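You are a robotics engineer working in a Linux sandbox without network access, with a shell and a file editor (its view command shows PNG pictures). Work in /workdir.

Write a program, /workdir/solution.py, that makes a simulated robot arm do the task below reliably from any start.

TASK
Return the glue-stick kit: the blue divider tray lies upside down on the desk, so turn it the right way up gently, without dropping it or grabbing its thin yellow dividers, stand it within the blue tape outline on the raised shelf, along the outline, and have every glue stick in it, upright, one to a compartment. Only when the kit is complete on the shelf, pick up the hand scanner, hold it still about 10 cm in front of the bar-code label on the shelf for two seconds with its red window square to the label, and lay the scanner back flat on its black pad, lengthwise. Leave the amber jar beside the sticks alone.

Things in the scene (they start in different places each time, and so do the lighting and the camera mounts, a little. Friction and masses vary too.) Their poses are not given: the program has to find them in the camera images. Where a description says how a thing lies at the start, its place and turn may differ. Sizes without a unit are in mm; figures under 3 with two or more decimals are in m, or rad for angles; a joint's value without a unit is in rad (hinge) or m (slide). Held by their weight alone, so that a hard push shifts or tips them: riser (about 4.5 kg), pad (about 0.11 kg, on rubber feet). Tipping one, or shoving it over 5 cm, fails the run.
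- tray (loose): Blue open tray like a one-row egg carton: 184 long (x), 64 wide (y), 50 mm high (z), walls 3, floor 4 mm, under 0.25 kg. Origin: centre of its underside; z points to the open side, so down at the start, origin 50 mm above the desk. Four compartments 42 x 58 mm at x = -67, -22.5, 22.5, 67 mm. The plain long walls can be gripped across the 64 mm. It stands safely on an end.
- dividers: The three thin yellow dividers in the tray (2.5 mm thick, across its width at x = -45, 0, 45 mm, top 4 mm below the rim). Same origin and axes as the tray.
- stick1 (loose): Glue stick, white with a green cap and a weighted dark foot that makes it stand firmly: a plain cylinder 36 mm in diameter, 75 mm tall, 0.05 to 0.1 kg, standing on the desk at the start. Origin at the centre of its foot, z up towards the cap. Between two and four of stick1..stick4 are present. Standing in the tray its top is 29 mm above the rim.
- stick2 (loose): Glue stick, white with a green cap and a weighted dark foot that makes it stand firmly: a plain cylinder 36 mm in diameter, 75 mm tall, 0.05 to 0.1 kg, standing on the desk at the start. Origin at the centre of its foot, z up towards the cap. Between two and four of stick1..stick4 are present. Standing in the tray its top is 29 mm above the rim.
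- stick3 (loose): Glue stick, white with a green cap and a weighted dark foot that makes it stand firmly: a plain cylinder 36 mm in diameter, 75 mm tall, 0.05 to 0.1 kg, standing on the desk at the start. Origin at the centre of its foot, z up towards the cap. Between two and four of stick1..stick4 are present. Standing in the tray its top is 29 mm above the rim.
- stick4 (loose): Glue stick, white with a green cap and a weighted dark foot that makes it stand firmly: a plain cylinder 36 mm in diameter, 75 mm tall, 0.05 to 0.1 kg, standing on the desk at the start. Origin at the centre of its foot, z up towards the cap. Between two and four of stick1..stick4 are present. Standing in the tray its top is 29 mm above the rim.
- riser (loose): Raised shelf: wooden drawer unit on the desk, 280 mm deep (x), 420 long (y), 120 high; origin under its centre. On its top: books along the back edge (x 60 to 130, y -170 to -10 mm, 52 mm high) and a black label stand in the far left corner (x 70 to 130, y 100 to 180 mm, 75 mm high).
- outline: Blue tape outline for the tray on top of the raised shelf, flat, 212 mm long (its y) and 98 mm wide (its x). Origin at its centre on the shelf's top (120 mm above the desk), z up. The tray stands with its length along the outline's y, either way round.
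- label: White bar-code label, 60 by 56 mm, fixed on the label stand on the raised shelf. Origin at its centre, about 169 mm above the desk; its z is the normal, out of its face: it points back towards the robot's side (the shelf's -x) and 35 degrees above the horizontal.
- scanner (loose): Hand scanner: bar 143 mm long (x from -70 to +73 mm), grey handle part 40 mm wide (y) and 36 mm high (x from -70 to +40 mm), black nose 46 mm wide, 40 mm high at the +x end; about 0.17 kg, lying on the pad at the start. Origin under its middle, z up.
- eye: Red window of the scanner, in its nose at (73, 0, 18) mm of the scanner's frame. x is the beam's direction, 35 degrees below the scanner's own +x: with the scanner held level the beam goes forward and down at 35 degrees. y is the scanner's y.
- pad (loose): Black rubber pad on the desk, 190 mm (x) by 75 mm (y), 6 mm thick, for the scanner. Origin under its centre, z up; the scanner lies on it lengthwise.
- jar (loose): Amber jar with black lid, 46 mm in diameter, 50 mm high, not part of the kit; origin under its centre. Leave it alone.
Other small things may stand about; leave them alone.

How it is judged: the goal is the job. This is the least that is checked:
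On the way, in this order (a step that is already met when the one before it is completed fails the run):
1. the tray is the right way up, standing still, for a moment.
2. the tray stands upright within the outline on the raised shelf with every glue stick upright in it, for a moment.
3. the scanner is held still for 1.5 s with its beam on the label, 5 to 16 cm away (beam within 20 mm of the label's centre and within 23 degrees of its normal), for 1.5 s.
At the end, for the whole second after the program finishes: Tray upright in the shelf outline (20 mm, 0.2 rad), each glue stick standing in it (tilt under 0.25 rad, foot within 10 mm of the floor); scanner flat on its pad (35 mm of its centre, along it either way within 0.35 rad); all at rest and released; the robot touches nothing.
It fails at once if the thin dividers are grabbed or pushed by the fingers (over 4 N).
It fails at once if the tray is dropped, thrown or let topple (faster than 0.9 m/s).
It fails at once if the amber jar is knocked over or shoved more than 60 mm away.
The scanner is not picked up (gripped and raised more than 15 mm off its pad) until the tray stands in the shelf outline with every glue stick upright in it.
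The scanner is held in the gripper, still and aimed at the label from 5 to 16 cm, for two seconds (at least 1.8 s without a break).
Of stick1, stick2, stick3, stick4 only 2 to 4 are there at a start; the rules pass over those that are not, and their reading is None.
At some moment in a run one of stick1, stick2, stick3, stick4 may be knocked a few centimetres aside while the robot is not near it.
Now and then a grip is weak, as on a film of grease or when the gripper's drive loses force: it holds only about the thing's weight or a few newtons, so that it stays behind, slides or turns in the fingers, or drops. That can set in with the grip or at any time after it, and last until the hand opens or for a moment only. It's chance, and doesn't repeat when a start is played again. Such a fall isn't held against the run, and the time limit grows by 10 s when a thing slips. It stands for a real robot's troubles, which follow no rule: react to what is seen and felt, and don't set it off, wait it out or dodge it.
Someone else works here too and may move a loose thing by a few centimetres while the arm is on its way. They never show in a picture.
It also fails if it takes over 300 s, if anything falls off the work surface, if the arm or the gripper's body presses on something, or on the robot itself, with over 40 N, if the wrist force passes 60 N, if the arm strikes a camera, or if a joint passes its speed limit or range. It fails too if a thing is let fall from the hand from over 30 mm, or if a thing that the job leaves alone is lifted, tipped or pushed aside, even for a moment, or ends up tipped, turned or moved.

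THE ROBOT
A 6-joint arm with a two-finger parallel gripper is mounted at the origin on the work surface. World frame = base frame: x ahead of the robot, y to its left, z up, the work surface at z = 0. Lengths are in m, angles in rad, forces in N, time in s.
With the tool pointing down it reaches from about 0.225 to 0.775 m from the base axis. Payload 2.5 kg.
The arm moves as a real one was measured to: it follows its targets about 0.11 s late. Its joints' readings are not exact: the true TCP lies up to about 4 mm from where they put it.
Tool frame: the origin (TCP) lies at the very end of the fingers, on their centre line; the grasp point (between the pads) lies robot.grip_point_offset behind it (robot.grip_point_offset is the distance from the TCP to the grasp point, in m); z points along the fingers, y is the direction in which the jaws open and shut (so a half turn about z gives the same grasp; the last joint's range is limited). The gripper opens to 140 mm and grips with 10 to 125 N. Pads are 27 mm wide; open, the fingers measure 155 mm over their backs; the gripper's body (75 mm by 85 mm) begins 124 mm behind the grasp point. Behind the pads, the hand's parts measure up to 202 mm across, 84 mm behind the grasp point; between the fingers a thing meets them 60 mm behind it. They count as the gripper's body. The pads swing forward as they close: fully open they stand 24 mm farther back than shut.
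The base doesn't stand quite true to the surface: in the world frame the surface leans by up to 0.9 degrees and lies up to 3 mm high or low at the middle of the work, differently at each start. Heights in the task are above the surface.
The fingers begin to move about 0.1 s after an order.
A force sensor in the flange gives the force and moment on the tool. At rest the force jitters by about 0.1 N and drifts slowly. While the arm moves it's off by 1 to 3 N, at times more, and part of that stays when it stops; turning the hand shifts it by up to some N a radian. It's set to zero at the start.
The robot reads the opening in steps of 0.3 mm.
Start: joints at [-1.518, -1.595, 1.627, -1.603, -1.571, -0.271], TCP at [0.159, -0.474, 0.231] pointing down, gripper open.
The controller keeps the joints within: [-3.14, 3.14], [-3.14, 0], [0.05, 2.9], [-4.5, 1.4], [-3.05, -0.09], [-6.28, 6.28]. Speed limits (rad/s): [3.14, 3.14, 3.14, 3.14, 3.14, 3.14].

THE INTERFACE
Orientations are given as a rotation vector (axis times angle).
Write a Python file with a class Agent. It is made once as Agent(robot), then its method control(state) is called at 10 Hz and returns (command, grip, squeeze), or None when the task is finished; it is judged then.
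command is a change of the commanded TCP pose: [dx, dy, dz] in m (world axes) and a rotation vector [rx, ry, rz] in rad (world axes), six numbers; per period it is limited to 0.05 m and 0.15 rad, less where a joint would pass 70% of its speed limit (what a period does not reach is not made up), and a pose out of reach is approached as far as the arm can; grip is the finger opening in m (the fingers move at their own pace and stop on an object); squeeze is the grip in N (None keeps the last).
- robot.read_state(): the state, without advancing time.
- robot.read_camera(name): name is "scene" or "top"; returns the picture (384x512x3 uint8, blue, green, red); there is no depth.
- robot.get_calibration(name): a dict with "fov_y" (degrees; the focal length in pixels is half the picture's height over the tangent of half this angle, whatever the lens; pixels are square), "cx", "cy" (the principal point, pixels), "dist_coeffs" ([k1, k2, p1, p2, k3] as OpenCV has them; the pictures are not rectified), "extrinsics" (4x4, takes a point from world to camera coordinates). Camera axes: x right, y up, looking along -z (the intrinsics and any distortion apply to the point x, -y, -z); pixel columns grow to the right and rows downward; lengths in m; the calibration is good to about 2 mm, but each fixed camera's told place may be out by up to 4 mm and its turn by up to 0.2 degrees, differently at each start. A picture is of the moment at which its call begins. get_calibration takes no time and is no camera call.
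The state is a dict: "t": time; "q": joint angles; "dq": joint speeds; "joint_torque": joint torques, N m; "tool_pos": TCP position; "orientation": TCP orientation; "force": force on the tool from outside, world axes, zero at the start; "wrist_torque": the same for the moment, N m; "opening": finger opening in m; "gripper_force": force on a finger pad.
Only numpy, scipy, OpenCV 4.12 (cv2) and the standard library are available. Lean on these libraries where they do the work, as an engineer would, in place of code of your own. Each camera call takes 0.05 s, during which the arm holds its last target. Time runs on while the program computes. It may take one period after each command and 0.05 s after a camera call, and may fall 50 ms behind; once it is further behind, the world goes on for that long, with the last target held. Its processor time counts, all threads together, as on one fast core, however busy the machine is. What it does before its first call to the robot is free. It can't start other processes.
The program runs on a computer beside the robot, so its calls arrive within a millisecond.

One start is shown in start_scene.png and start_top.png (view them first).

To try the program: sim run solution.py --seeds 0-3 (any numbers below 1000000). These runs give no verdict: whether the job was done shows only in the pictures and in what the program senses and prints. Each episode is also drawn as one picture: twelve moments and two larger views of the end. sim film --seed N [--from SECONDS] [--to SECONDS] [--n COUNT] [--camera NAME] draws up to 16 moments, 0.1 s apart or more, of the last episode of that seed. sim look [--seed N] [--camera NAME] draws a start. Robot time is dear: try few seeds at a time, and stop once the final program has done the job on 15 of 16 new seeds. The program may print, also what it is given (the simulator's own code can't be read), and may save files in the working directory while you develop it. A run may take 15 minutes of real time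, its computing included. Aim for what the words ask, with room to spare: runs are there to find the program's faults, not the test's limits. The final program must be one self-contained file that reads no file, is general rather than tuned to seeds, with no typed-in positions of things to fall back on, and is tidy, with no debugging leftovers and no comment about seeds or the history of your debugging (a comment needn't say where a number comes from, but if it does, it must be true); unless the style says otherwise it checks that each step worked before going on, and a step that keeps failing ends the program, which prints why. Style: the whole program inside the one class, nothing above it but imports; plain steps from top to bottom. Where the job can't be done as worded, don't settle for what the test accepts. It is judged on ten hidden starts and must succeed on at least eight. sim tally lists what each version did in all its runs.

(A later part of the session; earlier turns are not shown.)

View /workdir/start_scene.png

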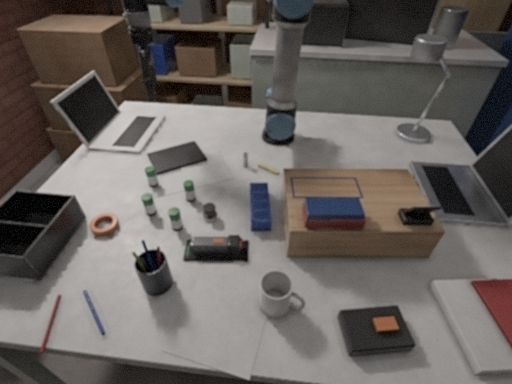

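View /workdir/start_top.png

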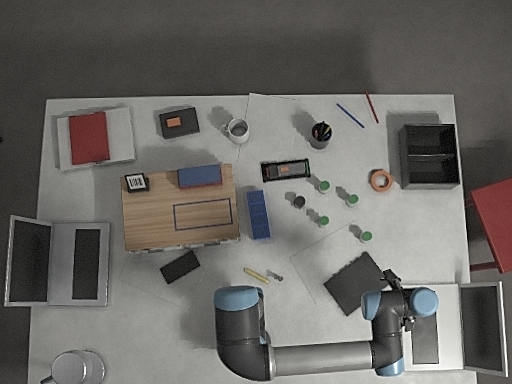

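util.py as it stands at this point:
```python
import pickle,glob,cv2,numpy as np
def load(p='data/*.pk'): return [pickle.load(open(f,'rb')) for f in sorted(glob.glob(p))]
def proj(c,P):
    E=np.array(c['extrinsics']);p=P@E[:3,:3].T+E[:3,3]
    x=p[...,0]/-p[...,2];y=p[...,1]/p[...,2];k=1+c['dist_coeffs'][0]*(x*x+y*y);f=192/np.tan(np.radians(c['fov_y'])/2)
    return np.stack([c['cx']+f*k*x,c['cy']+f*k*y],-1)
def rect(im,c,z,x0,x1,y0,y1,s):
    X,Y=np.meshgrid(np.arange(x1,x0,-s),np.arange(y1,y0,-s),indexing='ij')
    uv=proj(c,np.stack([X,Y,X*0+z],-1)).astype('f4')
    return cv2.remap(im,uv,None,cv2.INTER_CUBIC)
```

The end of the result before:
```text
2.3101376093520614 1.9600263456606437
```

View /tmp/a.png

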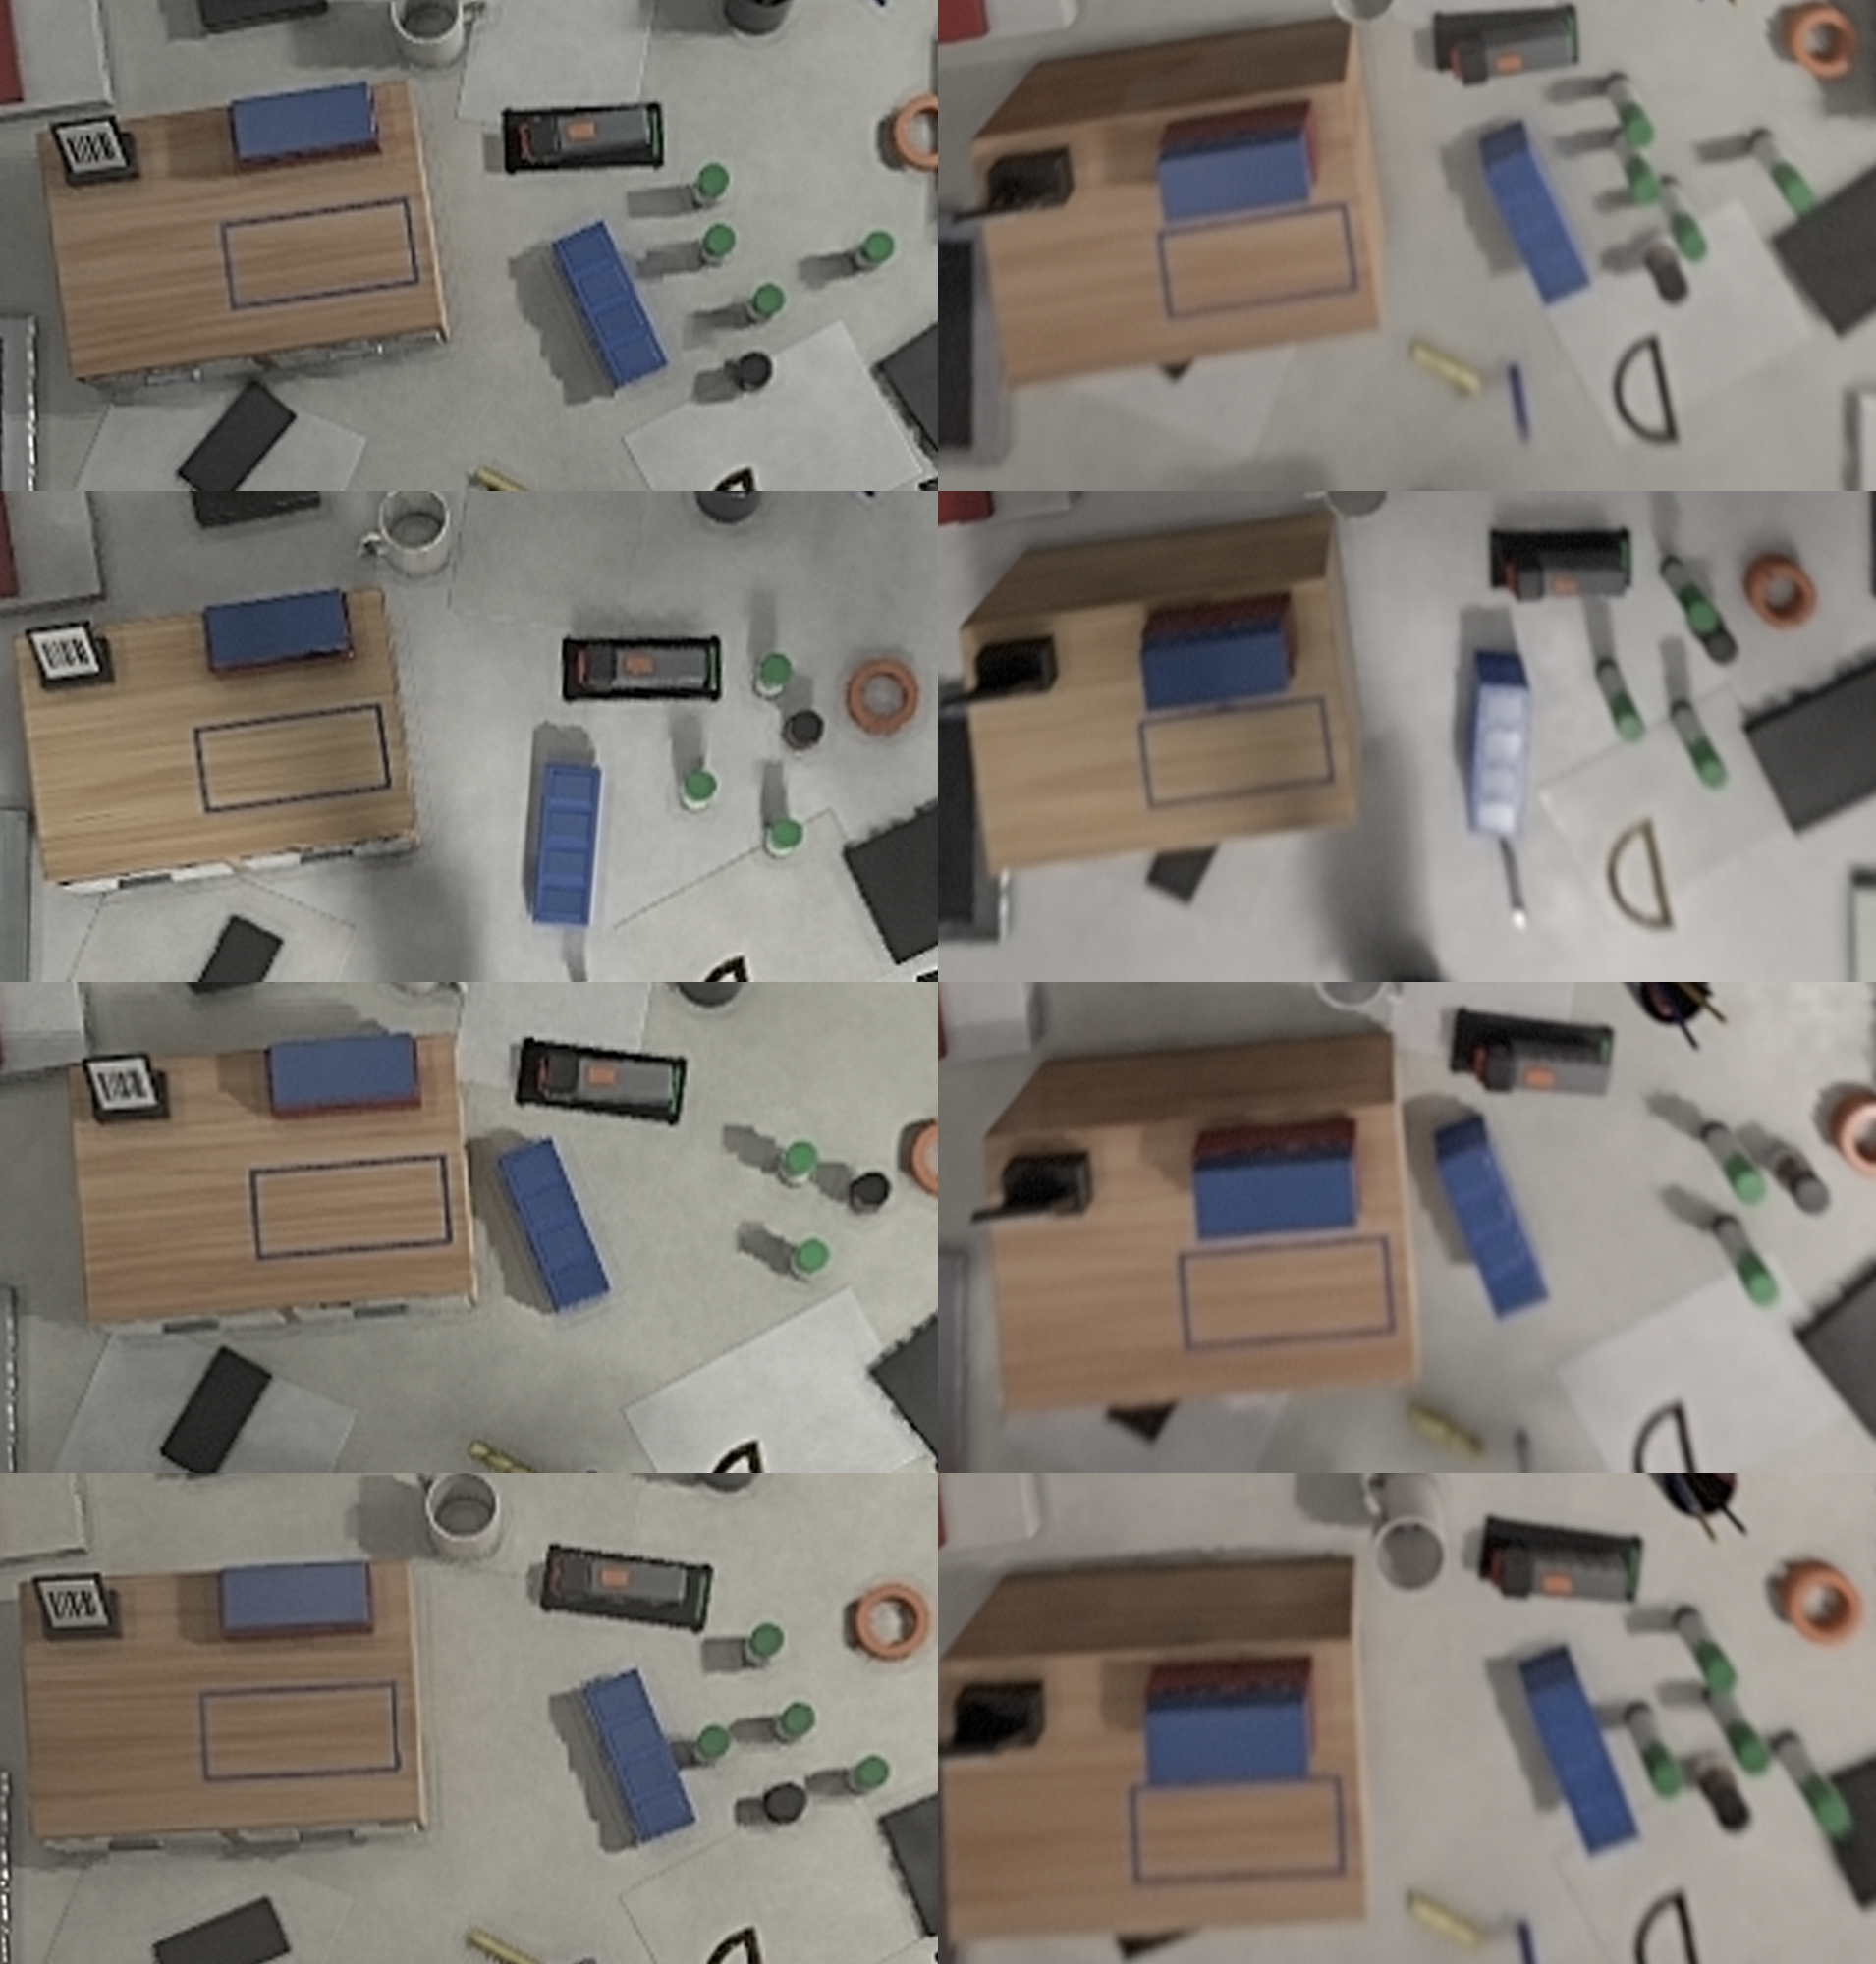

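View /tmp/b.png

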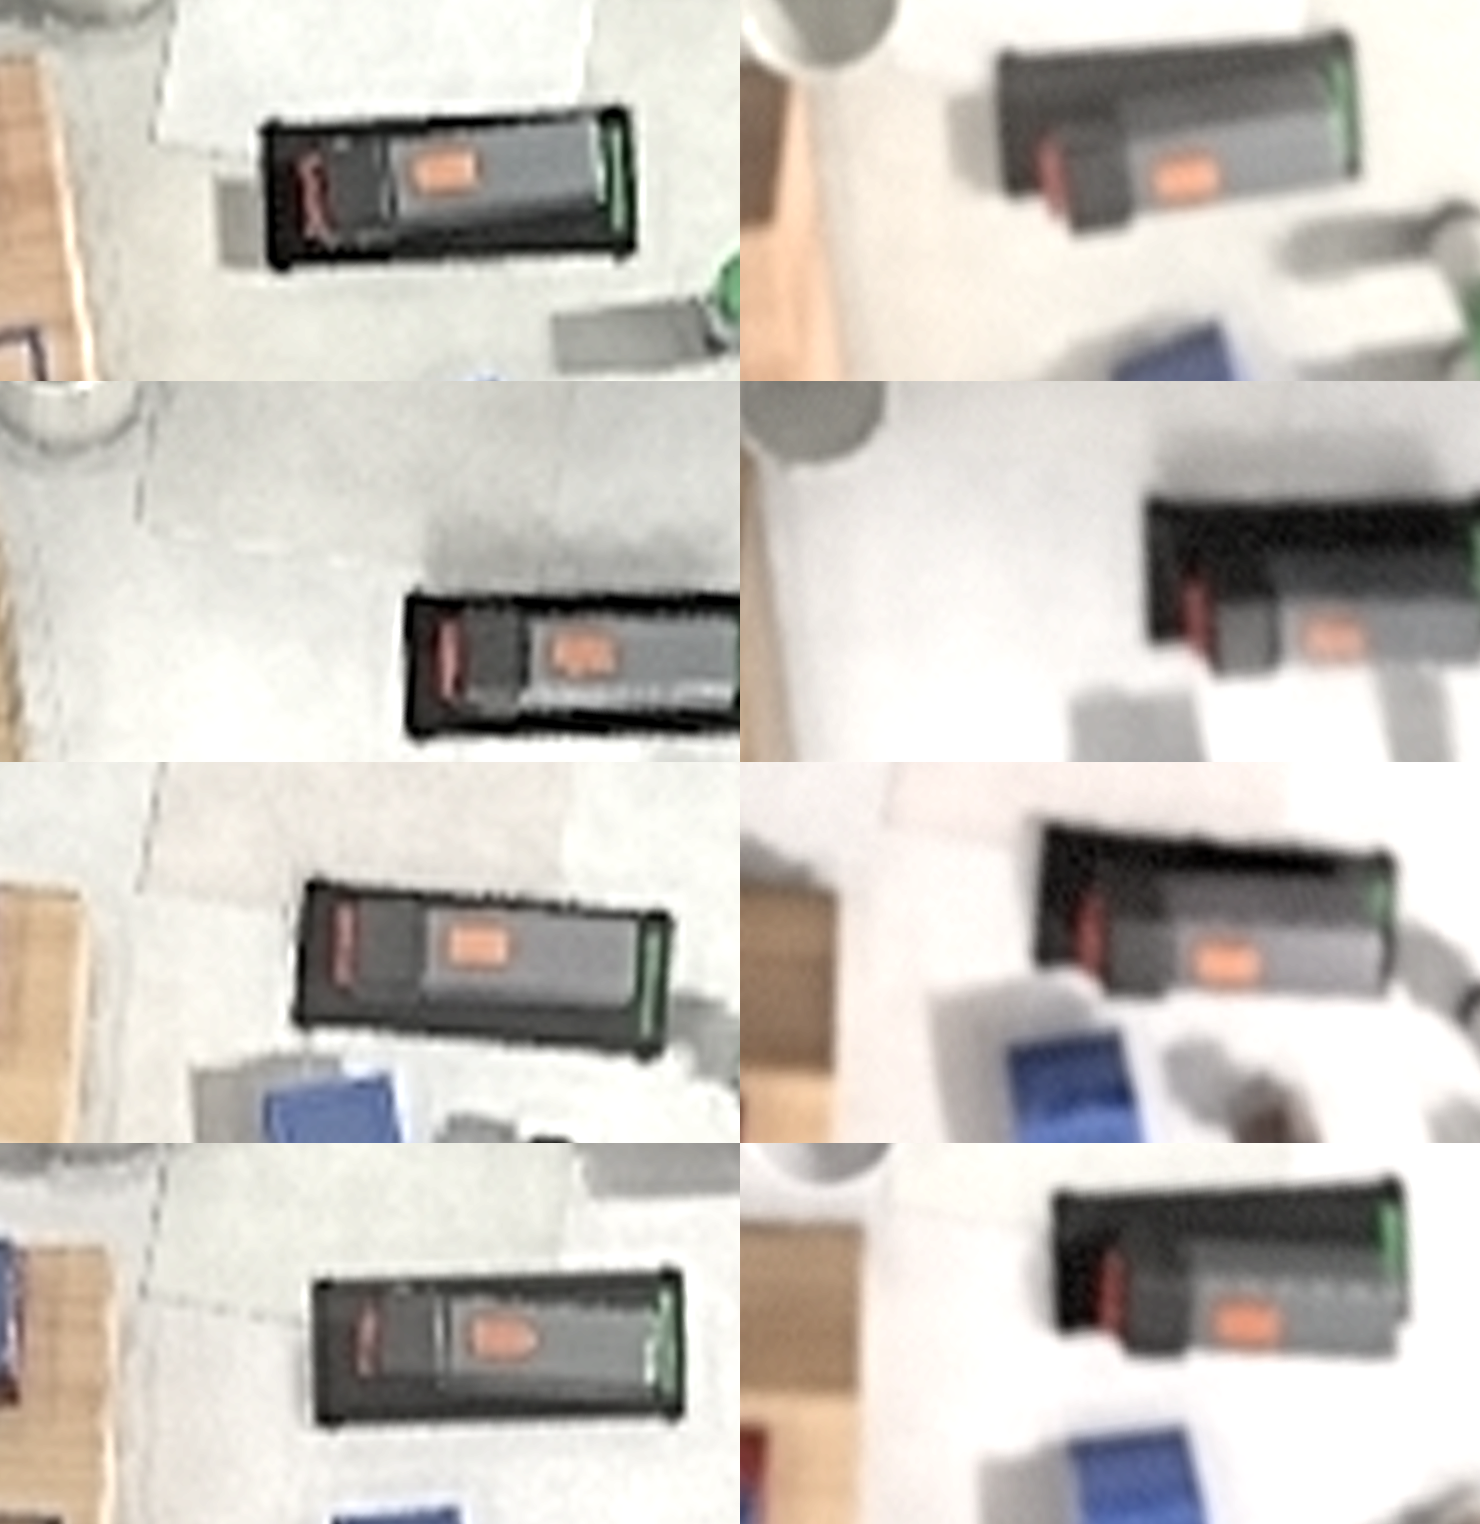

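```bash
cd /workdir; cat > solution.py <<'E'
from itertools import product
from types import SimpleNamespace as Thing

import cv2
import numpy as np
from scipy import ndimage
from scipy.optimize import minimize
from scipy.spatial.transform import Rotation


class Agent:
    UP = np.array([0.0, 0.0, 1.0])
    CAMERAS = ("top", "scene")
    TRAY = np.array([0.184, 0.064, 0.050])
    POCKETS = (-0.067, -0.0225, 0.0225, 0.067)
    SHELF = np.array([0.280, 0.420, 0.120])
    STICK_RADIUS, STICK_HEIGHT, CAP_HEIGHT = 0.018, 0.075, 0.026

    def __init__(self, robot):
        cv2.setNumThreads(1)
        self.robot = robot
        self.lens = {name: self.read_lens(name) for name in self.CAMERAS}
        self.pictures = {}

    # ------------------------------------------------------------ geometry

    @staticmethod
    def turn(yaw):
        c, s = np.cos(yaw), np.sin(yaw)
        return np.array([[c, -s, 0], [s, c, 0], [0, 0, 1]])

    @staticmethod
    def wrap(angle, period=2 * np.pi):
        return (angle + period / 2) % period - period / 2

    def to_world(self, place, points):
        """Points of a level frame (x, y, yaw), in the world."""
        return np.asarray(points) @ self.turn(place[2]).T + [place[0], place[1], 0]

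    def to_local(self, place, points):
        return (np.asarray(points) - [place[0], place[1], 0]) @ self.turn(place[2])

    @staticmethod
    def box(size, foot=(0, 0, 0)):
        return np.array(list(product((-0.5, 0.5), (-0.5, 0.5), (0, 1)))) * size + foot

    @staticmethod
    def cylinder(radius, bottom, top):
        return np.array([(radius * np.cos(a), radius * np.sin(a), z)
                         for a in np.arange(16) * np.pi / 8 for z in (bottom, top)])

    # ------------------------------------------------------------- cameras

    def read_lens(self, name):
        told = self.robot.get_calibration(name)
        focal = 192 / np.tan(np.radians(told["fov_y"]) / 2)
        frame = np.diag([1.0, -1.0, -1.0]) @ np.asarray(told["extrinsics"])[:3]
        return Thing(matrix=np.array([[focal, 0, told["cx"]], [0, focal, told["cy"]], [0, 0, 1]]),
                     distortion=np.asarray(told["dist_coeffs"], float),
                     axes=frame[:, :3], rotvec=cv2.Rodrigues(frame[:, :3])[0],
                     centre=-frame[:, :3].T @ frame[:, 3])

    def project(self, name, points):
        lens = self.lens[name]
        points = np.reshape(points, (-1, 3)) - lens.centre
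        return cv2.projectPoints(points, lens.rotvec, np.zeros(3), lens.matrix, lens.distortion)[0][:, 0]

    def unproject(self, name, pixels, height):
        lens = self.lens[name]
        flat = cv2.undistortPoints(np.reshape(pixels, (-1, 1, 2)).astype(float), lens.matrix, lens.distortion)
        rays = np.c_[flat[:, 0], np.ones(len(flat))] @ lens.axes
        return lens.centre + rays * (height - lens.centre[2]) / rays[:, 2:]

    def photograph(self, *names):
        """Average a few pictures, balance them on the grey desk and split them into colour maps."""
        for name in names:
            picture = np.mean([self.robot.read_camera(name) for _ in range(3)], axis=0, dtype=np.float32)
            middle = picture[120:320:3, 100:420:3].reshape(-1, 3)
            plain = middle[(np.ptp(middle, axis=1) < 30) & (middle[:, 1] > 80)]
            b, g, r = cv2.split(picture / np.median(plain, axis=0))
            self.pictures[name] = {"blue": b - g, "green": g - np.maximum(r, b), "red": r - g,
                                   "warm": r - b, "light": (b + g + r) / 3, "dark": -(b + g + r) / 3}

    def sample(self, name, colour, pixels):
        return ndimage.map_coordinates(self.pictures[name][colour], pixels.T[::-1], order=1, mode="nearest")

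    def contrast(self, name, colour, points):
        """How much more of a colour lies just inside the silhouette of a convex body than just outside."""
        corners = cv2.convexHull(self.project(name, points).astype(np.float32))[:, 0].astype(float)
        sides = np.roll(corners, -1, axis=0) - corners
        lengths = np.linalg.norm(sides, axis=1) + 1e-9
        along = np.linspace(0, 1, int(np.clip(lengths.max() / 12, 1, 4)) * 6 + 1)[1::2]
        rim = corners[:, None] + along[:, None] * sides[:, None]
        outward = (sides[:, ::-1] * [1, -1] / lengths[:, None])[:, None]
        inside, outside = self.sample(name, colour, np.reshape([rim - outward, rim + outward], (-1, 2))).reshape(
            2, len(corners), -1).mean(axis=2)
        return np.average(inside - outside, weights=lengths)

    @staticmethod
    def climb(score, start, steps):
        """The nearby parameters with the highest score, and that score."""
        start, steps = np.asarray(start, float), np.asarray(steps, float)
        simplex = np.vstack([np.zeros(len(start)), np.eye(len(start))])
        best = minimize(lambda u: -score(start + u * steps), simplex[0], method="Nelder-Mead",
                        options={"initial_simplex": simplex, "xatol": 0.03, "fatol": 1e-3, "maxfev": 200})
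        return start + best.x * steps, -best.fun

    def fit(self, names, colour, body, place):
        """Slide and turn a body until its silhouette lies on the colour's edges."""
        return self.climb(lambda p: np.mean([self.contrast(n, colour, self.to_world(p, body)) for n in names]),
                          place, (0.004, 0.004, 0.05))

    def patches(self, mask, height):
        """The patches of a mask of the top picture, as rectangles lying at the given height."""
        found = []
        for contour in cv2.findContours(mask.astype(np.uint8), cv2.RETR_LIST, cv2.CHAIN_APPROX_SIMPLE)[0]:
            if cv2.contourArea(contour) >= 8:
                points = self.unproject("top", contour, height)[:, :2].astype(np.float32)
                (x, y), (a, b), angle = cv2.minAreaRect(points)
                yaw = self.wrap(np.radians(angle) + (np.pi / 2 if b > a else 0), np.pi)
                if 0.15 < np.hypot(x, y) < 0.9:
                    found.append(Thing(place=np.array([x, y, yaw]), size=np.array([max(a, b), min(a, b)]),
                                       area=cv2.contourArea(points)))
        return found

    def patch_of_size(self, mask, height, size, what):
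        def misfit(patch):
            return np.abs(patch.size / size - 1).max() + abs(patch.area / np.prod(size) - 1) / 2

        best = min(self.patches(mask, height), key=misfit, default=None)
        if best is None or misfit(best) > 0.4:
            raise RuntimeError(f"cannot see the {what}")
        return best

    # ---------------------------------------------------------- perception

    def find_shelf(self):
        top = self.SHELF[2]
        wood = self.pictures["top"]["warm"] > 0.25 * self.pictures["top"]["light"] + 0.03
        x, y, yaw = self.patch_of_size(wood, top, self.SHELF[1::-1], "shelf").place
        board = self.box(self.SHELF * [1, 1, 0], (0, 0, top))
        self.shelf = self.fit(["top"], "warm", board, (x, y, self.wrap(yaw + np.pi / 2, np.pi)))[0]

    def find_outline(self, name, place):
        """The tape is blue between two wooden edges."""
        inner, outer = (self.box((length, length - 0.114, 0), (0, 0, self.SHELF[2])) for length in (0.200, 0.212))
        return self.climb(lambda p: self.contrast(name, "warm", self.to_world(p, inner))
                          - self.contrast(name, "warm", self.to_world(p, outer)), place, (0.004, 0.004, 0.03))
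E
cat > t1.py <<'E'
from util import *
import time
from solution import Agent
class R:
    def __init__(s,d): s.d=d;s.i=0;s.grip_point_offset=.0188
    def get_calibration(s,n): return s.d[n+'_cal']
    def read_camera(s,n): s.i+=1; return s.d[n][s.i%len(s.d[n])]
np.set_printoptions(precision=4,suppress=True,linewidth=200)
if __name__=='__main__':
  for k,d in enumerate(load()):
    a=Agent(R(d));t=time.time();a.photograph('top','scene');a.find_shelf()
    P=a.pictures['top']
    m=P['warm']>0.3*P['light']
    o=a.patch_of_size(m,.12,(.195,.081),'o')
    p1,s1=a.find_outline('top',o.place);p2,s2=a.find_outline('scene',p1)
    lab=a.to_world(a.shelf,[.1,.14,.169])
    print(k,a.shelf,o.size,a.to_local(a.shelf,[*p1[:2],0])[:2],round(a.wrap(p1[2]-a.shelf[2]-np.pi/2,np.pi),3),p2-p1,round(s1,2),round(s2,2),round(time.time()-t,2))
E
python3 t1.py
```

```text
0 [0.5408 0.2804 0.1322] [0.182  0.0652] [-0.0361 -0.0862] 0.008 [-0.0121  0.001   0.0203] 0.1 0.04 0.05
1 [0.526  0.3096 0.1334] [0.1815 0.0691] [-0.0373 -0.0826] 0.001 [ 0.0058 -0.0072  0.0026] 0.08 0.04 0.04
2 [ 0.5472  0.2927 -0.0164] [0.182  0.0704] [-0.0333 -0.0862] 0.015 [0.007  0.0028 0.0019] 0.07 0.03 0.04
3 [0.5254 0.2347 0.0256] [0.1843 0.067 ] [-0.0369 -0.086 ] 0.016 [ 0.011   0.0049 -0.0182] 0.09 0.05 0.04
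4 [0.5126 0.2914 0.0311] [0.1782 0.0634] [-0.0376 -0.0849] 0.017 [0.0037 0.0011 0.0179] 0.07 0.05 0.04
5 [ 0.5104  0.2604 -0.0002] [0.1839 0.0664] [-0.0384 -0.086 ] 0.002 [-0.0042  0.0022  0.0049] 0.1 0.05 0.04
6 [0.4959 0.2928 0.0809] [0.1861 0.0703] [-0.0382 -0.0852] 0.0 [-0.0024  0.0055 -0.0114] 0.1 0.05 0.04
7 [0.5269 0.2813 0.0716] [0.181  0.0662] [-0.0318 -0.0884] 0.009 [-0.0048  0.0021 -0.0101] 0.06 0.03 0.04
Traceback (most recent call last):
  File "/workdir/t1.py", line 11, in <module>
    a=Agent(R(d));t=time.time();a.photograph('top','scene');a.find_shelf()
                                                            ~~~~~~~~~~~~^^
  File "/workdir/solution.py", line 140, in find_shelf
    x, y, yaw = self.patch_of_size(wood, top, self.SHELF[1::-1], "shelf").place
                ~~~~~~~~~~~~~~~~~~^^^^^^^^^^^^^^^^^^^^^^^^^^^^^^^^^^^^^^^
  File "/workdir/solution.py", line 132, in patch_of_size
    raise RuntimeError(f"cannot see the {what}")
RuntimeError: cannot see the shelf
```

```bash
cd /workdir; cat > v2.py <<'E'
from t1 import *
D=load();o=[]
for k in (0,8,15):
    a=Agent(R(D[k]));a.photograph('top','scene');P=a.pictures['top']
    o.append(np.hstack([cv2.resize(np.clip(128+P[c][140:290,100:400]*250,0,255).astype('u1'),None,fx=2,fy=2,interpolation=0) for c in ('warm','blue','green')]))
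    for nm,p in dict(wood=(.45,.4,.12),).items():
        print({c:a.sample('top',c,a.project('top',np.array(p))) for c in P})
    a.shelf=None
    print(P['warm'][195:240,190]);print(P['light'][195:240,190])
cv2.imwrite('/tmp/a.png',np.vstack(o))
E
python3 v2.py
```

View /tmp/a.png

```text
{'blue': array([-0.1157], dtype=float32), 'green': array([-0.1512], dtype=float32), 'red': array([0.1512], dtype=float32), 'warm': array([0.2669], dtype=float32), 'light': array([0.7435], dtype=float32), 'dark': array([-0.7435], dtype=float32)}
[0.2731 0.2725 0.2792 0.2799 0.2761 0.2758 0.2749 0.2761 0.2723 0.2702 0.2724 0.2658 0.2615 0.2442 0.2055 0.154  0.1076 0.103  0.1208 0.1744 0.2212 0.2554 0.2657 0.2676 0.2684 0.2688 0.269  0.2667
 0.2645 0.253  0.2267 0.1863 0.1363 0.0793 0.0406 0.0222 0.0174 0.0159 0.0158 0.015  0.0154 0.0175 0.0109 0.0064 0.0111]
[0.7758 0.7905 0.7433 0.7238 0.7596 0.7685 0.7271 0.7596 0.7978 0.7864 0.7929 0.771  0.7556 0.759  0.7406 0.8035 0.6624 0.4569 0.7038 0.8512 0.7827 0.7215 0.7759 0.7889 0.7669 0.7572 0.7531 0.7466
 0.7402 0.7199 0.7704 0.6017 0.4964 0.6437 0.6968 0.6644 0.6619 0.5685 0.506  0.5937 0.5848 0.5263 0.7716 0.8935 0.8992]
{'blue': array([-0.1081], dtype=float32), 'green': array([-0.1366], dtype=float32), 'red': array([0.1366], dtype=float32), 'warm': array([0.2447], dtype=float32), 'light': array([0.815], dtype=float32), 'dark': array([-0.815], dtype=float32)}
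[0.1615 0.1381 0.1472 0.1403 0.1697 0.2099 0.2344 0.2476 0.2551 0.2596 0.2615 0.2593 0.255  0.2586 0.259  0.2565 0.2522 0.2567 0.2557 0.2593 0.2548 0.2616 0.247  0.226  0.1957 0.1503 0.1368 0.146
 0.1568 0.1902 0.2267 0.2465 0.2526 0.2583 0.2593 0.2607 0.2609 0.2564 0.2528 0.2386 0.2083 0.1692 0.1238 0.0624 0.0202]
[0.889  0.7141 0.4752 0.8362 0.9328 0.8595 0.8698 0.8181 0.8089 0.78   0.7846 0.7535 0.8104 0.7626 0.7581 0.7907 0.8476 0.7884 0.7702 0.7846 0.7824 0.7239 0.7628 0.8275 0.8014 0.8217 0.577  0.4881
 0.7079 0.8143 0.8191 0.8022 0.7809 0.7679 0.7543 0.7353 0.7315 0.7611 0.7475 0.7235 0.6996 0.5825 0.5163 0.6603 0.8231]
{'blue': array([-0.1196], dtype=float32), 'green': array([-0.0941], dtype=float32), 'red': array([0.0941], dtype=float32), 'warm': array([0.2137], dtype=float32), 'light': array([0.7357], dtype=float32), 'dark': array([-0.7357], dtype=float32)}
[0.1397 0.1304 0.1381 0.1759 0.2155 0.2391 0.2506 0.2488 0.2492 0.2494 0.2523 0.2523 0.2484 0.2549 0.2587 0.2605 0.2598 0.2571 0.257  0.2551 0.254  0.25   0.2384 0.2114 0.1672 0.131  0.1273 0.1423
 0.1841 0.2299 0.2539 0.2609 0.2639 0.2662 0.265  0.2596 0.2603 0.2612 0.2485 0.2193 0.1738 0.1207 0.0659 0.029  0.0073]
[0.6889 0.4482 0.7652 0.9183 0.8796 0.7953 0.8241 0.9068 0.8899 0.8787 0.8602 0.8586 0.9236 0.8514 0.7879 0.812  0.8465 0.8586 0.8634 0.8401 0.8915 0.8538 0.8266 0.8427 0.8734 0.6472 0.4835 0.7941
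 0.8757 0.7728 0.7816 0.7952 0.7655 0.7743 0.8273 0.8522 0.8209 0.7799 0.8065 0.8154 0.6831 0.7893 0.9725 1.0015 0.9992]
```

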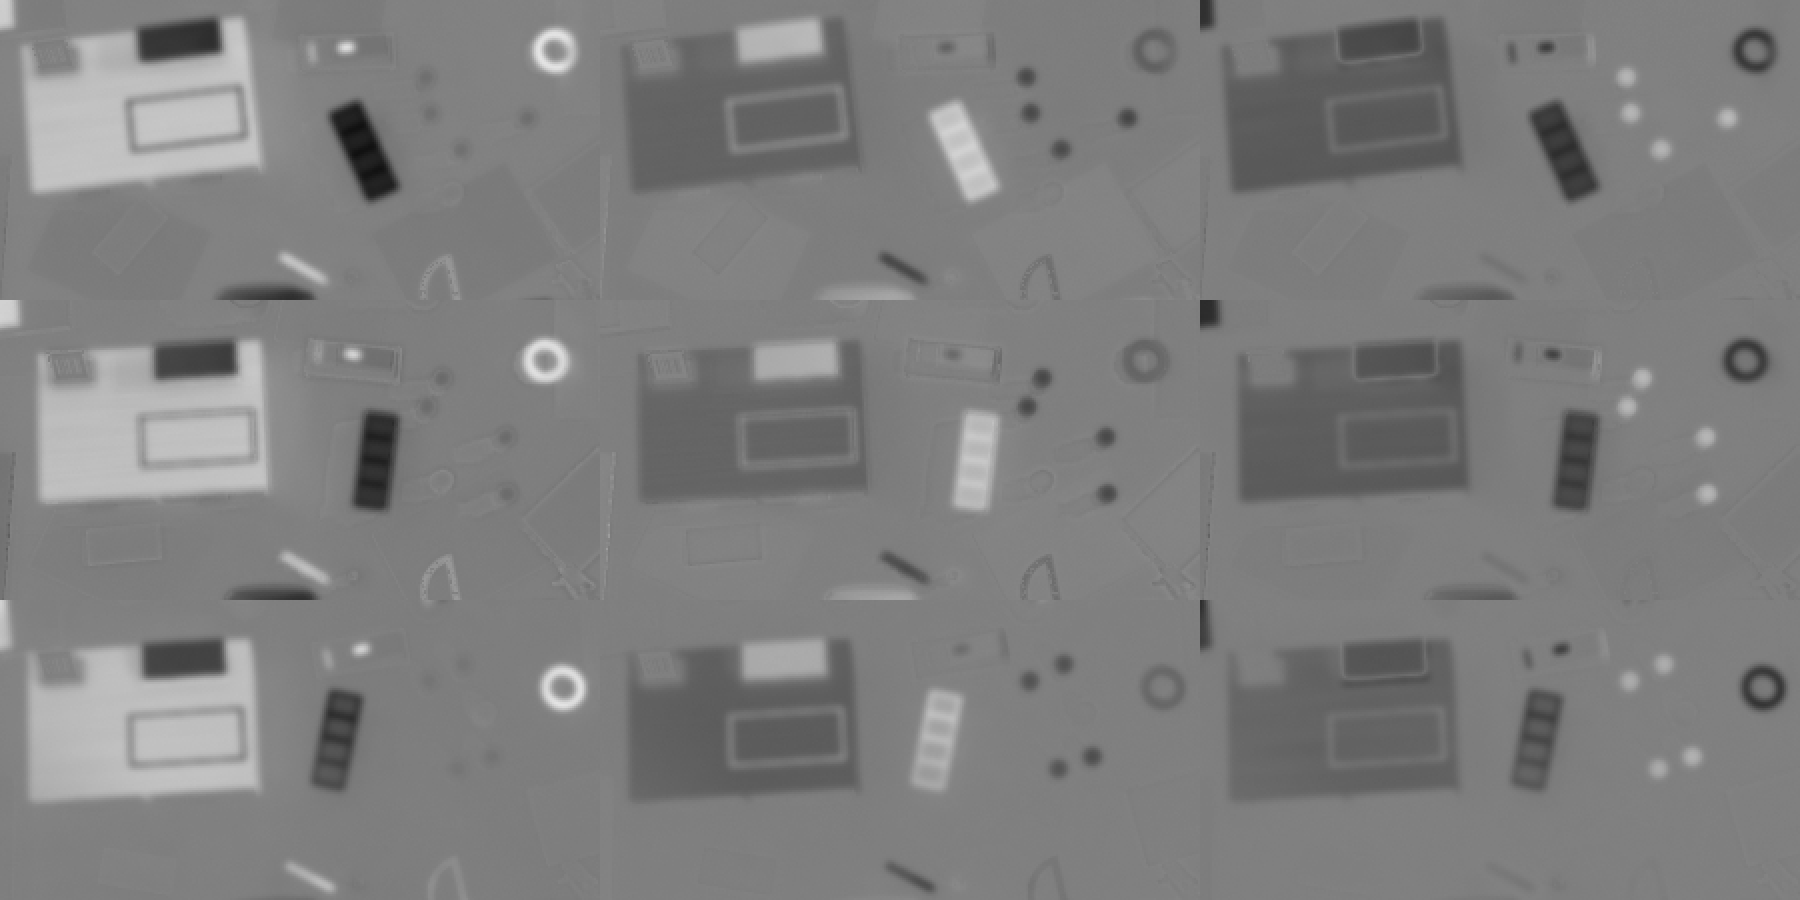

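```bash
cd /workdir; python3 - <<'E'
s=open('solution.py').read()
s=s[:s.index("    # ---------------------------------------------------------- perception")]
s=s.replace("np.reshape([rim - outward, rim + outward]","np.reshape([rim - outward, rim + outward]").replace("outward = (sides[:, ::-1] * [1, -1] / lengths[:, None])[:, None]","outward = 1.3 * (sides[:, ::-1] * [1, -1] / lengths[:, None])[:, None]")
s+='''    # ---------------------------------------------------------- perception

    def find_shelf(self):
        top = self.SHELF[2]
        x, y, yaw = self.patch_of_size(self.pictures["top"]["warm"] > 0.1, top, self.SHELF[1::-1], "shelf").place
        board = self.box(self.SHELF * [1, 1, 0], (0, 0, top))
        self.shelf = self.fit(["top"], "warm", board, (x, y, self.wrap(yaw + np.pi / 2, np.pi)))[0]

    def fit_tape(self, name, place):
        inner, outer = (self.box((length, length - 0.114, 0), (0, 0, self.SHELF[2])) for length in (0.194, 0.218))
        return self.climb(lambda p: self.contrast(name, "warm", self.to_world(p, inner))
                          - self.contrast(name, "warm", self.to_world(p, outer)), place, (0.004, 0.004, 0.03))[0]

    def find_outline(self):
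        """The outline in the shelf's frame. Its sharp lines also serve to make the two cameras agree."""
        warm = self.pictures["top"]["warm"]
        wood = warm > 0.8 * cv2.dilate(warm, np.ones((9, 9)))
        inside = self.patch_of_size(wood & (warm > 0.1), self.SHELF[2], (0.19, 0.075), "tape outline")
        above = self.fit_tape("top", inside.place)
        ahead = self.fit_tape("scene", above)
        self.outline = self.to_local(self.shelf, (*above[:2], self.SHELF[2]))
        # The scene camera looks along x, so only its y counts towards the common position.
        common = np.array([above[0], (above[1] + ahead[1]) / 2])
        self.lens["top"].centre[:2] += common - above[:2]
        self.lens["scene"].centre[:2] += common - ahead[:2]
        self.find_shelf()

    def find_label(self):
        """The label's centre in the shelf's frame: a white square on the black stand."""
        slope = Rotation.from_euler("y", -55, degrees=True)
        square = slope.apply(self.box((0.056, 0.060, 0))) + [0, 0, 0.169]
        spot, score = self.climb(lambda p: self.contrast("top", "light", self.to_world(self.shelf, square + [*p, 0])),
                                 (0.09, 0.14), (0.004, 0.004))
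        self.label = np.array([*spot, 0.169])
        return score

    def floors(self, point):
        """The heights on which a thing seen at about this place may rest."""
        outside = (np.abs(self.to_local(self.shelf, point)[:2]) - self.SHELF[:2] / 2).max()
        return [height for height, possible in ((0.0, outside > -0.02), (self.SHELF[2], outside < 0.02)) if possible]

    def find_tray(self):
        """Try the tray on each of its faces against both pictures."""
        blue = self.pictures["top"]["blue"]
        mask = (blue > 0.07) & (self.pictures["top"]["red"] > -1.2 * blue)
        books = self.project("top", self.to_world(self.shelf, self.box((0.08, 0.17, 0.052), (0.095, -0.09, 0.12))))
        mask = cv2.fillConvexPoly(mask.astype(np.uint8), cv2.convexHull(books.round().astype(np.int32)), 0)
        patch = max(self.patches(mask, 0.0), key=lambda p: p.area, default=None)
        if patch is None or patch.area < 0.002:
            return None
        pixel = self.project("top", (*patch.place[:2], 0))
        lying = patch.size[0] > 0.15
        guesses = []
        for order in ([0, 1, 2], [0, 2, 1]) if lying else ([2, 1, 0], [1, 2, 0]):
            size = self.TRAY[order]
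            for floor in self.floors(self.unproject("top", pixel, 0.06 + size[2] / 2)[0]):
                x, y, _ = self.unproject("top", pixel, floor + size[2] / 2)[0]
                for yaw in [patch.place[2]] if lying else (-0.5, 0.0, 0.5):
                    body = self.box(size, (0, 0, floor))
                    place, score = self.fit(self.CAMERAS, "blue", body, (x, y, yaw))
                    guesses.append(Thing(order=order, size=size, floor=floor, body=body, place=place, score=score))
        tray = max(guesses, key=lambda guess: guess.score)
        tray.place = self.fit(["top"], "blue", tray.body, tray.place)[0] if lying else tray.place
        return tray

    def find_sticks(self):
        green = cv2.GaussianBlur(self.pictures["top"]["green"], (0, 0), 2)
        peaks = np.argwhere((green == cv2.dilate(green, np.ones((9, 9)))) & (green > 0.06))[:, ::-1]
        return [(self.unproject("top", p, 0.07)[0], green[p[1], p[0]]) for p in peaks]
'''
open('solution.py','w').write(s)
E
cat > t2.py <<'E'
from t1 import *
for k,d in enumerate(load()):
    a=Agent(R(d));t=time.time();a.photograph('top','scene');a.find_shelf();c=[a.lens[n].centre.copy() for n in a.CAMERAS]
    a.find_outline();ls=a.find_label();tr=a.find_tray()
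    p2,s2=a.fit(['scene'],'blue',tr.body,tr.place)
    print(k,a.outline[:2],a.lens['top'].centre[1]-c[0][1],(a.lens['scene'].centre-c[1])[:2],a.label[:2],round(ls,2),tr.order,tr.floor,tr.place,round(tr.score,3),p2-tr.place,round(time.time()-t,2))
    S=a.find_sticks();o=[]
    for p,g in S:
        b=a.cylinder(.018,.049,.075)
        f=lambda n:a.climb(lambda q:a.contrast(n,'green',b+[*q,0]),p[:2],(.004,.004))
        (p1,s1),(p2,s2)=f('top'),f('scene')
        o.append(f'{p1} {g:.2f} {s1:.2f} {s2:.2f} {(p2-p1)*1000//.1/10}')
    print('     ',' | '.join(o))
E
python3 t2.py
```

```text
0 [-0.0362 -0.0847] 0.0005909733359953095 [ 0.0088 -0.0006] [0.1013 0.142 ] 0.67 [0, 1, 2] 0.0 [ 0.4742 -0.1372  0.4248] 0.124 [-0.0001 -0.001  -0.0001] 0.09
      [ 0.612  -0.2533] 0.17 0.10 0.07 [ 8.4 -1.4] | [ 0.5432 -0.261 ] 0.17 0.10 0.07 [ 5.4 -2.4] | [ 0.5348 -0.4442] 0.18 0.11 0.07 [ 8.1 -3. ] | [ 0.4733 -0.3168] 0.17 0.10 0.07 [ 9.1 -2.7]
1 [-0.0368 -0.0828] -0.003147971481612416 [-0.0076  0.0031] [0.1026 0.1412] 0.78 [0, 1, 2] 0.0 [ 0.4124 -0.0905 -0.0805] 0.106 [-0.0082 -0.0016  0.0061] 0.08
      [ 0.6123 -0.3304] 0.16 0.09 0.08 [-2.6  0.1] | [ 0.4778 -0.2435] 0.17 0.10 0.06 [-0.9  1.4] | [ 0.4227 -0.3433] 0.19 0.11 0.07 [-1.2  1.2]
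2 [-0.0384 -0.0839] 0.0007163557458401693 [ 0.0061 -0.0007] [0.1029 0.1415] 0.6 [0, 1, 2] 0.0 [ 0.5101 -0.088  -0.2906] 0.102 [-0.0044 -0.0012  0.0258] 0.08
      [ 0.6286 -0.2776] 0.17 0.10 0.08 [1.5 0.3] | [ 0.5611 -0.4164] 0.17 0.11 0.08 [6.7 2.4] | [ 0.4103 -0.3321] 0.17 0.10 0.07 [5.7 1. ]
3 [-0.0383 -0.0834] 0.0020161700510986647 [-0.0118 -0.002 ] [0.0994 0.1418] 0.72 [0, 1, 2] 0.0 [ 0.425  -0.0748 -0.3048] 0.109 [-0.0092  0.0009  0.0178] 0.08
      [ 0.5668 -0.293 ] 0.21 0.12 0.09 [-7.   3.7] | [ 0.4254 -0.3866] 0.20 0.12 0.10 [-4.   2.1] | [ 0.3973 -0.292 ] 0.20 0.12 0.09 [-3.3  4.2]
4 [-0.0369 -0.0828] -0.0001420583039357659 [-0.0021  0.0001] [0.0982 0.1438] 0.75 [0, 1, 2] 0.0 [ 0.4494 -0.028   0.4094] 0.1 [-0.0058 -0.0009 -0.0142] 0.08
      [ 0.6106 -0.2732] 0.18 0.11 0.06 [0.5 0.4] | [ 0.5333 -0.463 ] 0.19 0.12 0.04 [1.2 3.9] | [ 0.5134 -0.3299] 0.19 0.12 0.07 [ 1.  -2.2]
5 [-0.0387 -0.0832] 0.000721234327590109 [ 0.0037 -0.0007] [0.1004 0.1406] 0.58 [0, 1, 2] 0.0 [ 0.429  -0.07   -0.3006] 0.095 [-0.0107 -0.0047  0.0273] 0.08
      [ 0.6583 -0.2676] 0.18 0.10 0.07 [-2.7 -5. ] | [ 0.5974 -0.3465] 0.18 0.10 0.07 [-3.9 -5.9] | [ 0.5853 -0.2306] 0.18 0.11 0.07 [-6.7 -5.9] | [ 0.3662 -0.3841] 0.18 0.10 0.07 [-10.  -10.5]
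6 [-0.0379 -0.0837] 0.00236798964474913 [ 0.0027 -0.0024] [0.0993 0.1429] 0.57 [0, 1, 2] 0.0 [ 0.4372 -0.064   0.2392] 0.114 [-0.0079 -0.0012  0.0002] 0.08
      [ 0.4939 -0.2249] 0.18 0.11 0.07 [-0.7 -2. ] | [ 0.4319 -0.2736] 0.18 0.11 0.08 [-0.1 -2.4] | [ 0.4149 -0.3432] 0.17 0.11 0.08 [ 2.6 -1.1]
7 [-0.0361 -0.0849] -2.375666311346669e-05 [0.0018 0.    ] [0.1017 0.1406] 0.35 [0, 1, 2] 0.0 [ 0.4801 -0.1086 -0.0932] 0.084 [-0.0103 -0.005   0.0233] 0.08
      [ 0.5677 -0.2453] 0.15 0.10 0.10 [-3.8 -3.4] | [ 0.5505 -0.4423] 0.15 0.10 0.10 [-4.6  0.2] | [ 0.499  -0.3243] 0.14 0.10 0.10 [-4.6 -4.3] | [ 0.4113 -0.2362] 0.14 0.09 0.09 [-6.2 -3.1]
8 [-0.0376 -0.0865] 0.001514646020008087 [-0.0138 -0.0015] [0.0998 0.1395] 0.5 [0, 1, 2] 0.0 [ 0.4577 -0.1585 -0.1141] 0.093 [-0.0156 -0.0021  0.0313] 0.09
      [ 0.6138 -0.2802] 0.18 0.12 0.08 [-6.5 -0.5] | [ 0.5581 -0.2523] 0.18 0.11 0.07 [-8.3 -0.4] | [ 0.5023 -0.4017] 0.17 0.11 0.08 [-8.7 -1.2] | [ 0.3944 -0.4031] 0.17 0.12 0.08 [-6.9 -3. ]
9 [-0.0374 -0.0845] -0.00039714919456948494 [0.0073 0.0004] [0.0993 0.1414] 0.81 [0, 1, 2] 0.0 [ 0.5303 -0.0719  0.3775] 0.131 [-0.002   0.0022 -0.0072] 0.08
      [ 0.5999 -0.3438] 0.21 0.13 0.07 [0.9 0.3] | [ 0.4912 -0.3567] 0.22 0.13 0.09 [0.  0.3]
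10 [-0.0371 -0.0845] -3.908126668381029e-05 [-0.0062  0.    ] [0.102  0.1407] 0.46 [0, 1, 2] 0.0 [ 0.4253 -0.1127  0.3647] 0.107 [-0.0095 -0.0003 -0.004 ] 0.08
      [ 0.5795 -0.3019] 0.15 0.10 0.07 [-3.6 -2.1] | [ 0.4641 -0.2757] 0.14 0.08 0.06 [-3.1 -1.9]
11 [-0.0387 -0.0813] -0.003378332686731572 [-0.0122  0.0034] [0.0989 0.1434] 0.82 [0, 1, 2] 0.0 [ 0.5416 -0.1022 -0.3526] 0.093 [-0.0157  0.001   0.0158] 0.08
      [ 0.6661 -0.2699] 0.18 0.11 0.05 [-14.5   1.5] | [ 0.5862 -0.2809] 0.17 0.10 0.04 [-12.5   2.8]
12 [-0.0388 -0.0845] -0.0021399463633802462 [-0.0162  0.0021] [0.0993 0.14  ] 0.71 [0, 1, 2] 0.0 [ 0.435  -0.1934  0.1126] 0.13 [-0.0112 -0.0008  0.0162] 0.1
      [ 0.5757 -0.3091] 0.17 0.11 0.08 [-10.8  -0.6] | [ 0.4903 -0.4185] 0.18 0.12 0.08 [-9.5  0.1]
13 [-0.0384 -0.0832] -0.0024710839920787375 [0.0037 0.0025] [0.0995 0.1421] 0.69 [0, 1, 2] 0.0 [ 0.5089 -0.0627  0.1889] 0.11 [-0.0096  0.0008  0.0009] 0.08
      [ 0.6097 -0.2739] 0.16 0.10 0.07 [-6.7  2.4] | [ 0.5776 -0.4029] 0.17 0.10 0.07 [-4.2  2.8] | [ 0.5191 -0.3044] 0.16 0.10 0.07 [-7.5  0.7] | [ 0.4299 -0.4102] 0.17 0.10 0.07 [-7.4 -0.1]
14 [-0.0365 -0.0838] -0.0005829237694446876 [0.0024 0.0006] [0.1002 0.1409] 0.89 [0, 1, 2] 0.0 [ 0.4459 -0.0474  0.2014] 0.107 [-0.0015  0.0004  0.0075] 0.08
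      [ 0.663  -0.2025] 0.07 0.04 0.00 [-37.7  13.4] | [ 0.6209 -0.3502] 0.21 0.13 0.06 [-2.   1.3] | [ 0.5462 -0.3279] 0.23 0.13 0.07 [-2.4 -1.1] | [ 0.4254 -0.2486] 0.22 0.13 0.07 [1.  1.7] | [ 0.4243 -0.3972] 0.23 0.13 0.08 [-2.9 -0.7]
15 [-0.0375 -0.082 ] 0.0005726222642525591 [-0.0075 -0.0006] [0.1013 0.1436] 0.77 [0, 1, 2] 0.0 [ 0.5092 -0.0823 -0.2217] 0.084 [-0.0086  0.0013  0.0079] 0.09
      [ 0.6416 -0.3274] 0.14 0.09 0.04 [-4.8  4.9] | [ 0.6107 -0.261 ] 0.14 0.09 0.05 [-0.8  5. ] | [ 0.4627 -0.3714] 0.16 0.09 0.05 [2.2 6.7] | [ 0.442  -0.3069] 0.14 0.08 0.06 [1.5 7. ]
16 [-0.0357 -0.0829] 0.0032433299503097646 [-0.0111 -0.0032] [0.1013 0.1427] 0.89 [0, 1, 2] 0.0 [ 0.4959 -0.1037  0.3085] 0.106 [-0.0087  0.0029  0.012 ] 0.08
      [ 0.6177 -0.3164] 0.16 0.09 0.02 [-6.6  2.7] | [ 0.5666 -0.4024] 0.17 0.11 0.04 [-8.4  4.7] | [ 0.4867 -0.2871] 0.15 0.10 0.05 [-6.6  2.7]
17 [-0.0374 -0.0845] -0.0011595391576639247 [-0.0076  0.0012] [0.1019 0.1411] 0.43 [0, 1, 2] 0.0 [ 0.4854 -0.0883  0.0974] 0.1 [-0.0044 -0.0008  0.0076] 0.08
      [ 0.5213 -0.4117] 0.16 0.10 0.09 [6.1 2.2] | [ 0.4143 -0.2922] 0.15 0.09 0.08 [ 4.4 -0.8] | [ 0.3864 -0.3987] 0.16 0.09 0.09 [ 6.3 -1.6]
18 [-0.0385 -0.0844] 0.0006106904033471305 [-0.01   -0.0006] [0.0999 0.1409] 0.71 [0, 1, 2] 0.0 [ 0.5273 -0.0939  0.0673] 0.126 [-0.0114 -0.0014 -0.0053] 0.09
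      [ 0.6833 -0.2381] 0.06 0.04 0.02 [44.8  4.8] | [ 0.6095 -0.3655] 0.21 0.12 0.07 [-12.9  -0.9] | [ 0.5141 -0.2799] 0.21 0.12 0.08 [-6.6  1.6] | [ 0.4374 -0.2816] 0.21 0.12 0.08 [-5.8  1.8] | [ 0.4189 -0.4261] 0.21 0.13 0.08 [-2.4  2.4]
19 [-0.0386 -0.0816] -0.00119119175062804 [0.0015 0.0012] [0.0993 0.1443] 0.59 [0, 1, 2] 0.0 [ 0.5038 -0.0848  0.038 ] 0.103 [-0.0086 -0.0024  0.005 ] 0.08
      [ 0.5368 -0.4443] 0.15 0.10 0.07 [-1.6 -1.3] | [ 0.4025 -0.3796] 0.15 0.09 0.06 [-0.3  0. ] | [ 0.4011 -0.2626] 0.15 0.10 0.07 [-2.8 -1.6]
20 [-0.0382 -0.0839] 0.0018411276820202715 [-0.0103 -0.0018] [0.0981 0.1431] 0.58 [0, 1, 2] 0.0 [ 0.4648 -0.0793  0.4413] 0.112 [-0.0164  0.0021 -0.0101] 0.08
      [ 0.5554 -0.3021] 0.14 0.09 0.09 [-16.4   0.2] | [ 0.4119 -0.4232] 0.12 0.08 0.09 [-14.4  -0.8]
21 [-0.0378 -0.0858] -0.002352342458153023 [0.0046 0.0024] [0.0985 0.1417] 0.57 [0, 1, 2] 0.0 [ 0.485  -0.172   0.3666] 0.103 [-0.0127  0.0006  0.004 ] 0.09
      [ 0.6097 -0.3078] 0.13 0.09 0.07 [-7.3 -0.8] | [ 0.5218 -0.342 ] 0.12 0.09 0.07 [-6.8 -2.3] | [ 0.4975 -0.2495] 0.12 0.09 0.07 [-7.4 -2.2] | [ 0.4631 -0.4249] 0.14 0.09 0.07 [-12.5  -6.3]
22 [-0.0348 -0.0846] 0.0015388624097140702 [-0.0077 -0.0015] [0.1013 0.1405] 0.43 [0, 1, 2] 0.0 [ 0.4333 -0.0688  0.2454] 0.112 [-0.0125 -0.0002  0.0051] 0.08
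      [ 0.6203 -0.303 ] 0.18 0.10 0.09 [-7.1 -0.1] | [ 0.5721 -0.2332] 0.18 0.11 0.08 [-8.   0.2] | [ 0.5574 -0.4056] 0.17 0.10 0.09 [-8.4  1.6] | [ 0.4702 -0.3512] 0.18 0.10 0.09 [-9.   0.1]
23 [-0.037  -0.0839] 0.0011213369543367768 [-0.002  -0.0011] [0.1002 0.1424] 0.63 [0, 1, 2] 0.0 [ 0.4567 -0.1089  0.2194] 0.124 [-0.0119 -0.0013  0.0048] 0.09
      [ 0.6404 -0.3325] 0.16 0.10 0.08 [-8.6 -3. ] | [ 0.5998 -0.3939] 0.16 0.10 0.08 [-9.5 -3. ] | [ 0.4927 -0.4162] 0.16 0.10 0.08 [-12.1  -4.8]
```

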